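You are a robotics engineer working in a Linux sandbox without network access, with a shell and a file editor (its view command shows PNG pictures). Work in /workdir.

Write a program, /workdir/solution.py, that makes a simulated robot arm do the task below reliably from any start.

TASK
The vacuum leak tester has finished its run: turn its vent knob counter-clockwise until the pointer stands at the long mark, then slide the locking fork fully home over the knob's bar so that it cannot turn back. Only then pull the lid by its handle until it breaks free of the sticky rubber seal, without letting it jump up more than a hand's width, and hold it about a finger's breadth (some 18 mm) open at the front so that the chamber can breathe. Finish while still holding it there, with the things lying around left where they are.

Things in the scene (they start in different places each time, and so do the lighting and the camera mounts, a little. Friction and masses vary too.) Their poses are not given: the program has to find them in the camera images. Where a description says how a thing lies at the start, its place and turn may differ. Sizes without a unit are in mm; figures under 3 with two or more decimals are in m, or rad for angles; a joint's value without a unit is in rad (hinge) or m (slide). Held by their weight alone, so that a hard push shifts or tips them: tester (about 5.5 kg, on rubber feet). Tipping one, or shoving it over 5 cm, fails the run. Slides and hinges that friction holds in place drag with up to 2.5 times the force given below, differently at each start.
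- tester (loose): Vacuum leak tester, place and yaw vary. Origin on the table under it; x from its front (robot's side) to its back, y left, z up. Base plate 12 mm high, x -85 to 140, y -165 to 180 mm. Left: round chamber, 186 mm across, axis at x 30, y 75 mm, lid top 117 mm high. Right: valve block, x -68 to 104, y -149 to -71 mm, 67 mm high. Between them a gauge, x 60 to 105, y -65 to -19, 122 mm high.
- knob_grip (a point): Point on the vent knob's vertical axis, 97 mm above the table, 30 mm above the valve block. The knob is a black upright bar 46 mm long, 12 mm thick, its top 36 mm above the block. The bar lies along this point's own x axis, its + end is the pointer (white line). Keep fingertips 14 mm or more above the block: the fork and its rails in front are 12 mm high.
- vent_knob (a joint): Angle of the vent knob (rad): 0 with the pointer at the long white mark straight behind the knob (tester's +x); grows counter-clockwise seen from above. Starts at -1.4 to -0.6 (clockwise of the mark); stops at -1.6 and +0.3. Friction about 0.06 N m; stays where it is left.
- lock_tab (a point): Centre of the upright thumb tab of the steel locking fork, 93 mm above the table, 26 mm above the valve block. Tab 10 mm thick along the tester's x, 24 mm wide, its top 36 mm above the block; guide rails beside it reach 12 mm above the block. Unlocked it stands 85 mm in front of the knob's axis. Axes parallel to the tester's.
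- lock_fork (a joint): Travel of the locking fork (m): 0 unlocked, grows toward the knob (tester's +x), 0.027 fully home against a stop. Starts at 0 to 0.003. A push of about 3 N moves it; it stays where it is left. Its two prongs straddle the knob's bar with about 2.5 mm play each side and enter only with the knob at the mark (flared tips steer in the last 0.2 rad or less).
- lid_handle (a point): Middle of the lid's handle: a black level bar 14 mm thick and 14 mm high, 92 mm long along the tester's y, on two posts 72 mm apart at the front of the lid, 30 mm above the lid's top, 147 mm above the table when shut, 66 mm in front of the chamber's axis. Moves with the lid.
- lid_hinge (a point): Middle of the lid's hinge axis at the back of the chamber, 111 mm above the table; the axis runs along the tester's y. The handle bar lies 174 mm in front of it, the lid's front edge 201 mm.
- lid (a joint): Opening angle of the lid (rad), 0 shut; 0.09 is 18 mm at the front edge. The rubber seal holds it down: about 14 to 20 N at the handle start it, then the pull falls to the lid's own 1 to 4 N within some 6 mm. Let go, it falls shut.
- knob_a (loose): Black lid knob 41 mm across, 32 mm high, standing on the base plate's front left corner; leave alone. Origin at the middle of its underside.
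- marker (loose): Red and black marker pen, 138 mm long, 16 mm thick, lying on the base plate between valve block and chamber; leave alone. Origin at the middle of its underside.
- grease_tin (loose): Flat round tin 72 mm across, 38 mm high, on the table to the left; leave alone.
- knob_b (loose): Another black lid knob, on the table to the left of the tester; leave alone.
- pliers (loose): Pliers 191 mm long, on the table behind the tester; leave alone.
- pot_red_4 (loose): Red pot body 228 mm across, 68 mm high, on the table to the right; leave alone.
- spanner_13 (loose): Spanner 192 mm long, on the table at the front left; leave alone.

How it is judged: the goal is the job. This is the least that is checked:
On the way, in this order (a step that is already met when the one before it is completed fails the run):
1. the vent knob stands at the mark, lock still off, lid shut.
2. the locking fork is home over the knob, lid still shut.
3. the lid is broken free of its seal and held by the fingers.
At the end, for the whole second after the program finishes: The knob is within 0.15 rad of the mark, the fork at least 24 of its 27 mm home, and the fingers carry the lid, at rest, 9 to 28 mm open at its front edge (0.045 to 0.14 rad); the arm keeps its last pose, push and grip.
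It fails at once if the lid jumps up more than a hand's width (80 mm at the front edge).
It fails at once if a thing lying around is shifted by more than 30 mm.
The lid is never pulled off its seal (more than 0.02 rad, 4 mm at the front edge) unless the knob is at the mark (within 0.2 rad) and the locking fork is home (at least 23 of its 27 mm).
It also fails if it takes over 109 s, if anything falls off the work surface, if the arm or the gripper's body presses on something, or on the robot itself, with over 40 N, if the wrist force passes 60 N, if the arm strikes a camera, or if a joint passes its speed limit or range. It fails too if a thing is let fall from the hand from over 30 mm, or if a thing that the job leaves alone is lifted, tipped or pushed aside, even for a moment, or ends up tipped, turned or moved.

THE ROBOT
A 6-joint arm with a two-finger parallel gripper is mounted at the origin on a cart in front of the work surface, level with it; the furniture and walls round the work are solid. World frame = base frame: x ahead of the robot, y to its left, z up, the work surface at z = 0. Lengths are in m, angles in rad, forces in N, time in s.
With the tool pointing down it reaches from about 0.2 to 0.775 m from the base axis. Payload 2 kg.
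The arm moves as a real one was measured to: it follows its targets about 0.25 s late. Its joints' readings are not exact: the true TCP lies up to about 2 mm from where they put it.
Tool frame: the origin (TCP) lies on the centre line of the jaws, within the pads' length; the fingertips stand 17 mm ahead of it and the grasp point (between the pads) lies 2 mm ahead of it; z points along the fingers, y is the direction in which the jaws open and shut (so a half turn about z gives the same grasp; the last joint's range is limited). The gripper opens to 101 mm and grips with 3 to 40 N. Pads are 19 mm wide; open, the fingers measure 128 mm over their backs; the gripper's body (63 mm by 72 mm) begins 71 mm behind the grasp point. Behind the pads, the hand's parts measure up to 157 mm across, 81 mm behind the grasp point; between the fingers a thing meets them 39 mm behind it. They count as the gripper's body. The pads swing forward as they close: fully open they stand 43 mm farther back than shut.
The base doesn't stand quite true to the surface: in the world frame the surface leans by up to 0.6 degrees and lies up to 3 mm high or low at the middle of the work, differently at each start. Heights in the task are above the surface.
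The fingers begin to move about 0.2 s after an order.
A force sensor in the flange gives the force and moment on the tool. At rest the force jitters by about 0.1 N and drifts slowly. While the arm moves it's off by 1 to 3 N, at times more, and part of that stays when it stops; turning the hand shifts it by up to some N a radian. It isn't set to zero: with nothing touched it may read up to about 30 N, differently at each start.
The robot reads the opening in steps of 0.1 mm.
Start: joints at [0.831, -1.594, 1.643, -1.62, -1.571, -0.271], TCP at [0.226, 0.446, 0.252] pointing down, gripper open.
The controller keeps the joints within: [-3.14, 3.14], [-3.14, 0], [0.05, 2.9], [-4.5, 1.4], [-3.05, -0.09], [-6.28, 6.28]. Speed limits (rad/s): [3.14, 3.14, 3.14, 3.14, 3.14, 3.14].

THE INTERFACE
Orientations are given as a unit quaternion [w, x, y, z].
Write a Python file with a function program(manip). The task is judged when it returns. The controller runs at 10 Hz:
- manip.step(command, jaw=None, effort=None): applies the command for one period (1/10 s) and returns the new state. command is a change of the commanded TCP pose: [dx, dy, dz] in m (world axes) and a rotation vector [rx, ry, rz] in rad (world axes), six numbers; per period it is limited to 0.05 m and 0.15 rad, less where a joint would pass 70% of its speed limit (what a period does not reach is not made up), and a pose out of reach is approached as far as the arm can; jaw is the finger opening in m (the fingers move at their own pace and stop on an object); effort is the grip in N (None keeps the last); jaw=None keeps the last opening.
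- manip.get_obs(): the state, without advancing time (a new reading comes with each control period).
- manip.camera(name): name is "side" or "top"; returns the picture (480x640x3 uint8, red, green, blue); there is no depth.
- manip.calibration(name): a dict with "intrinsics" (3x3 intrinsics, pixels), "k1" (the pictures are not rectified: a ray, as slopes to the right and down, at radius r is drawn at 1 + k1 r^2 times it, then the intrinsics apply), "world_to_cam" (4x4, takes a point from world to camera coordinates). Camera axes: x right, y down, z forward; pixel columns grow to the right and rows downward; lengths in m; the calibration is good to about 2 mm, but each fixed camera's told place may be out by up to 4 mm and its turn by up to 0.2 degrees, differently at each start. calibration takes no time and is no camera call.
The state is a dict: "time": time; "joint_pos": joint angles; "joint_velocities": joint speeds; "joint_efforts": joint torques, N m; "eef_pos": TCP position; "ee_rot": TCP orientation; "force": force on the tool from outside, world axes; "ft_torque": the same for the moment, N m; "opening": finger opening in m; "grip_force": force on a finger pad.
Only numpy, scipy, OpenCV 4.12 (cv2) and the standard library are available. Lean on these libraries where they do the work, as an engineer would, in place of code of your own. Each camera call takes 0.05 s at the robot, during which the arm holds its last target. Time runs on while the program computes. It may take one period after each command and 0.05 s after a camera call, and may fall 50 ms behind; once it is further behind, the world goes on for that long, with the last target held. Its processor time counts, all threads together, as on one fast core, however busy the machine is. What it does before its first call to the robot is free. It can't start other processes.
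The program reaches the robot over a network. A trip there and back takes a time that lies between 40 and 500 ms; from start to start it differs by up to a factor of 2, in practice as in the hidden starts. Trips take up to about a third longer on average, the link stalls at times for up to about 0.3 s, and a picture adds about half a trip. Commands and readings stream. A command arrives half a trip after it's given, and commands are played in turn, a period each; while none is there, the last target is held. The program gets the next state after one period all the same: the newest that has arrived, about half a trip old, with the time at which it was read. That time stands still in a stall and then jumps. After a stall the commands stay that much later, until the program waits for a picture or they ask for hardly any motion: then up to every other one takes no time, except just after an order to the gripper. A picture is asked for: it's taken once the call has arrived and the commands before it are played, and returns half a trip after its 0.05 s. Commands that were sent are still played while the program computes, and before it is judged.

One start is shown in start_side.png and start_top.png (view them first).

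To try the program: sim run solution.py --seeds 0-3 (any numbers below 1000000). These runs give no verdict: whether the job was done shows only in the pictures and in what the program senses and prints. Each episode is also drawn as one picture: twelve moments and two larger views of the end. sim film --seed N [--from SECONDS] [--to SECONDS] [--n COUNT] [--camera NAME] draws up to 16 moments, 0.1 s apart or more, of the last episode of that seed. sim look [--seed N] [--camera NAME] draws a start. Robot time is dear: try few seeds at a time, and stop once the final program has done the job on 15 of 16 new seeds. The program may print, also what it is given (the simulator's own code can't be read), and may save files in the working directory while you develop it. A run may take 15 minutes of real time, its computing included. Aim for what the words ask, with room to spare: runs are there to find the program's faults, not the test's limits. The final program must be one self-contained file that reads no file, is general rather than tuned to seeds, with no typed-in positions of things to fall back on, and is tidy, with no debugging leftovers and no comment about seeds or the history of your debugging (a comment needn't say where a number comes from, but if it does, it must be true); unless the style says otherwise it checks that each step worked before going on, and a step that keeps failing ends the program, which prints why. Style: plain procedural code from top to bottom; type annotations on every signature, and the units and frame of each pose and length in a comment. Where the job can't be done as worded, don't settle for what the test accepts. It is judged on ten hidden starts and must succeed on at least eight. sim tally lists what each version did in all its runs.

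View /workdir/start_side.png

View /workdir/start_top.png

```bash
cd /workdir; ls -la; sim --help; sim run --help; sim look --help; sim film --help; python -V; nproc
```

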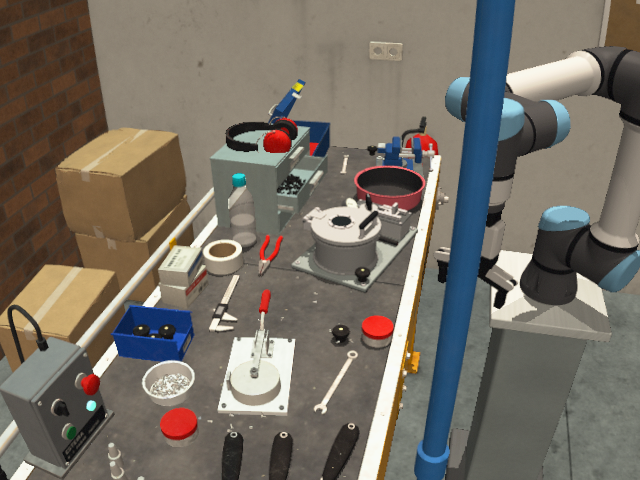

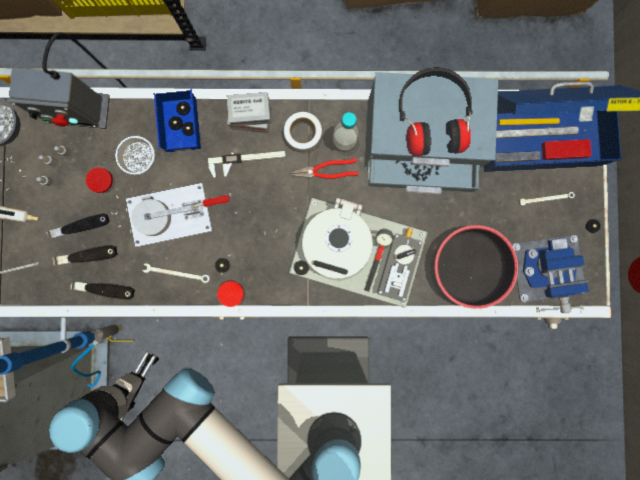

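```text
total 900
drwxr-xr-x  3 agent agent   4096 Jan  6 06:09 .
drwxr-xr-x 23 root  root    4096 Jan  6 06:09 ..
drwxr-xr-x  2 agent agent   4096 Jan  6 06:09 pics
-rw-r--r--  1 agent agent 443356 Jan  1  1970 start_side.png
-rw-r--r--  1 agent agent 460654 Jan  1  1970 start_top.png
usage: sim [-h] {run,look,film,tally} ...

positional arguments:
  {run,look,film,tally}

options:
  -h, --help            show this help message and exit
usage: sim run [-h] [--seeds SEEDS] [--film] program

positional arguments:
  program

options:
  -h, --help     show this help message and exit
  --seeds SEEDS
  --film
usage: sim look [-h] [--seed SEED] [--camera CAMERA]

options:
  -h, --help       show this help message and exit
  --seed SEED
  --camera CAMERA
usage: sim film [-h] [--seed SEED] [--from START] [--to STOP] [--n N]
                [--camera CAMERA]

options:
  -h, --help       show this help message and exit
  --seed SEED
  --from START
  --to STOP
  --n N
  --camera CAMERA
Python 3.13.15
4
```

```bash
cd /workdir; ls pics; cat > grab.py <<'E'
import numpy as np, cv2, pickle, time, os
def program(manip):
    d={}
    for n in ("top","side"):
        d[n]=[manip.camera(n) for _ in range(3)]; d[n+"_cal"]=manip.calibration(n)
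    d['obs']=manip.get_obs()
    print(d['obs'], d['top_cal'], d['side_cal'])
    os.makedirs('data',exist_ok=True)
    pickle.dump(d,open('data/g_%d.pkl'%(time.time_ns()),'wb'))
E
sim run grab.py --seeds 0; ls . data pics; sim look --seed 1; sim look --seed 1 --camera top; sim tally
python -c "
import cv2
a=cv2.imread('start_top.png')[180:320,275:445];b=cv2.imread('start_side.png')[170:310,270:440]
cv2.imwrite('z.png',cv2.resize(cv2.hconcat([a,b]),None,fx=5.5,fy=5.5,interpolation=cv2.INTER_CUBIC))"
```

View /workdir/z.png

```text
seed 0: ran (4.78 s)
  peaks (forces smoothed over 0.04 s; joint_speed as a share of its limit): {'wrist_N': 0.02, 'joint_speed': 0.0}
  printed:
    {'time': 3.3, 'joint_pos': array([ 0.8307  , -1.5939  ,  1.6434  , -1.6203  , -1.5708  , -0.271296]), 'joint_velocities': array([ 0.00112851, -0.00148465, -0.00060132,  0.00057082, -0.00056626,
           -0.00199664]), 'joint_efforts': array([-3.37284715e-02, -2.15937339e+01, -2.24977102e+01, -2.39365839e+00,
           -4.83633487e-03, -8.98257518e-04]), 'eef_pos': array([0.22589543, 0.44605443, 0.25199387]), 'ee_rot': array([1.25819857e-06, 8.52002456e-01, 5.23537788e-01, 2.27225752e-06]), 'force': array([ 3.08301283,  5.36801003, -8.97978208]), 'ft_torque': array([ 0.11927851, -0.16406848, -0.05263625]), 'grip_force': 0.0, 'opening': 0.10077599999999999} {'intrinsics': array([[515.42744924,   0.        , 321.9956833 ],
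           [  0.        , 515.42744924, 238.75231287],
           [  0.        ,   0.        ,   1.        ]]), 'k1': 0.01288769010755093, 'world_to_cam': array([[ 0.00411262, -0.99998355, -0.003999  ,  0.06893674],
           [-0.99872579, -0.00390624, -0.05031441,  0.58994291],
           [ 0.05029796,  0.00420083, -0.99872542,  1.45547277],
           [ 0.        ,  0.        ,  0.        ,  1.        ]])} {'intrinsics': array([[582.94453834,   0.        , 323.14584327],
           [  0.        , 582.94453834, 240.96193743],
           [  0.        ,   0.        ,   1.        ]]), 'k1': -0.1946845138498799, 'world_to_cam': array([[-0.97389765, -0.22654606, -0.01415087,  0.56252541],
           [-0.10521081,  0.50577313, -0.85622674,  0.13578644],
           [ 0.20113192, -0.83238839, -0.51640636,  1.47145937],
           [ 0.        ,  0.        ,  0.        ,  1.        ]])}
1 run
.:
data
grab.py
pics
start_side.png
start_top.png

data:
g_1799215835304160140.pkl

pics:
picture: /workdir/pics/look_1.png
picture: /workdir/pics/look_2.png
version 1, grab.py: 1 runs, on seeds 0; peak wrist force 0 N, highest fall 0 mm, largest shift of a thing to be left alone 0 mm
The program as it stands hasn't run.
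```

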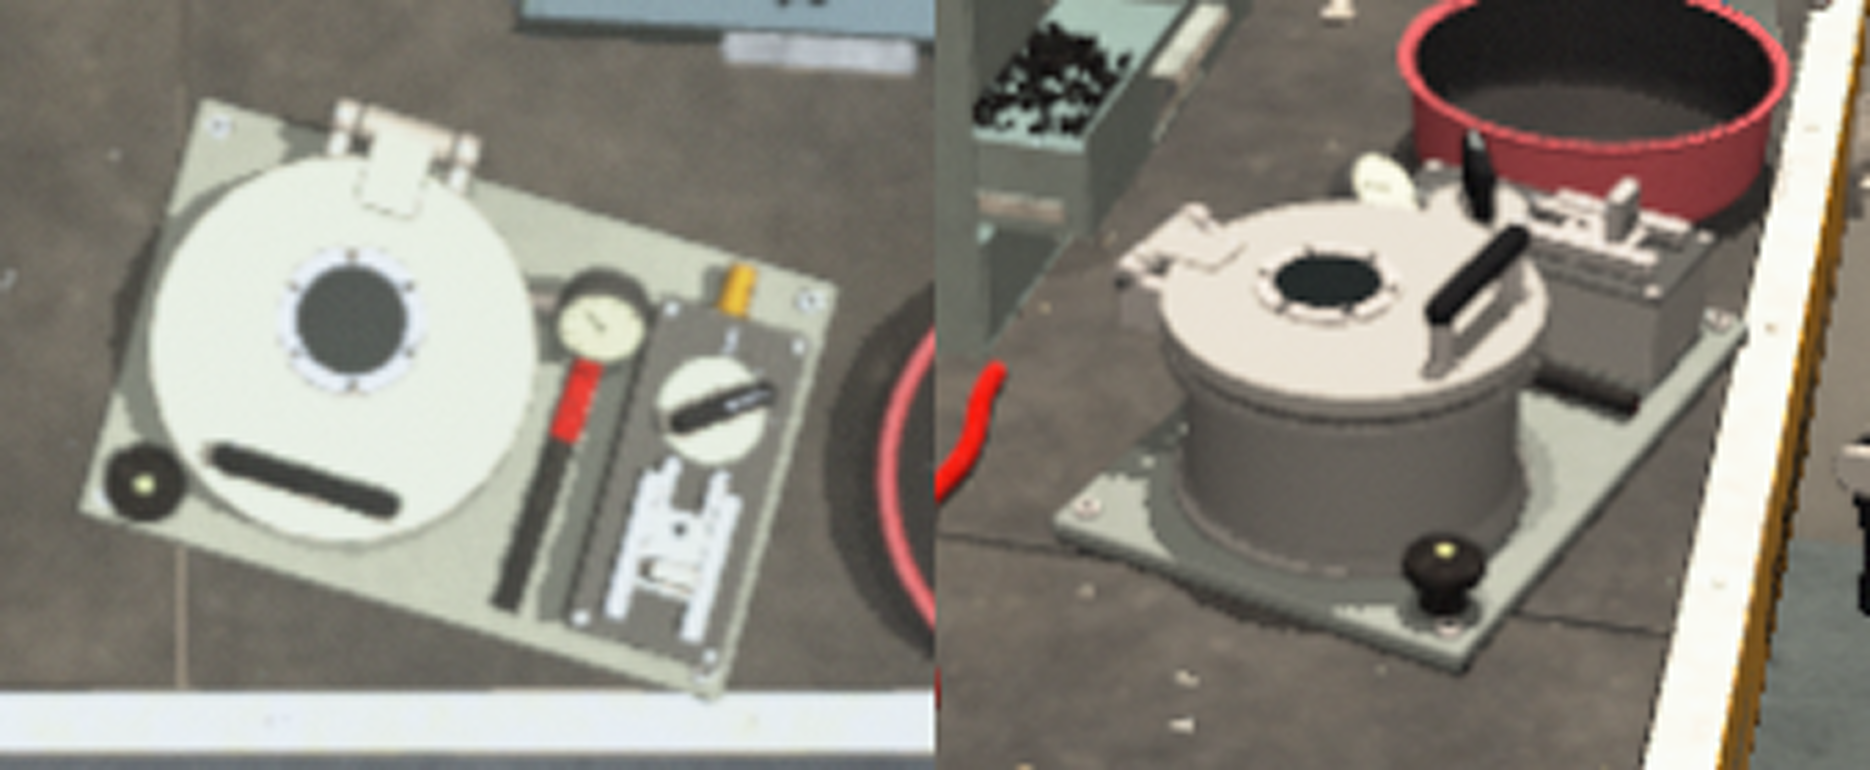

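```bash
cd /workdir; sed -i '/print(/d' grab.py; sed -i 's/range(3)/range(2)/' grab.py; for s in 1 2 3 4 5 6 7; do sim run grab.py --seeds $s | head -1; done; i=0; for f in data/g_*; do mv $f data/s$i.pkl; i=$((i+1)); done
python -c "
import cv2,pickle,numpy as np
D=[pickle.load(open(f'data/s{i}.pkl','rb')) for i in range(8)]
t=[cv2.resize(d['top'][0][150:340,240:480,::-1],None,fx=2,fy=2,interpolation=cv2.INTER_CUBIC) for d in D]
s=[cv2.resize(d['side'][0][140:330,230:470,::-1],None,fx=2,fy=2,interpolation=cv2.INTER_CUBIC) for d in D]
cv2.imwrite('z.png',cv2.vconcat([cv2.hconcat(t[:4]),cv2.hconcat(t[4:]),cv2.hconcat(s[:4]),cv2.hconcat(s[4:])]))
for d in D:
  for n in ('top','side'): print(n,np.linalg.inv(d[n+'_cal']['world_to_cam'])[:3,3].round(3),d[n+'_cal']['k1'],end=' ')
  print(d['obs']['time'])
"
```

View /workdir/z.png

```text
seed 1: ran (3.18 s)
seed 2: ran (3.67 s)
seed 3: ran (3.42 s)
seed 4: ran (3.98 s)
seed 5: ran (3.77 s)
seed 6: ran (2.96 s)
seed 7: ran (4.02 s)
top [0.516 0.065 1.484] 0.01288769010755093 side [0.266 1.284 0.884] -0.1946845138498799 3.3
top [0.53  0.063 1.478] 0.01288769010755093 side [0.291 1.294 0.899] -0.1946845138498799 1.7417
top [0.5   0.045 1.504] 0.01288769010755093 side [0.286 1.281 0.9  ] -0.1946845138498799 2.1917
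top [0.503 0.051 1.497] 0.01288769010755093 side [0.257 1.281 0.887] -0.1946845138498799 1.9583
top [0.528 0.063 1.479] 0.01288769010755093 side [0.278 1.297 0.901] -0.1946845138498799 2.4667
top [0.494 0.048 1.504] 0.01288769010755093 side [0.296 1.276 0.892] -0.1946845138498799 2.275
top [0.513 0.039 1.507] 0.01288769010755093 side [0.276 1.28  0.904] -0.1946845138498799 1.5417
top [0.513 0.06  1.475] 0.01288769010755093 side [0.264 1.261 0.877] -0.1946845138498799 2.5083
```

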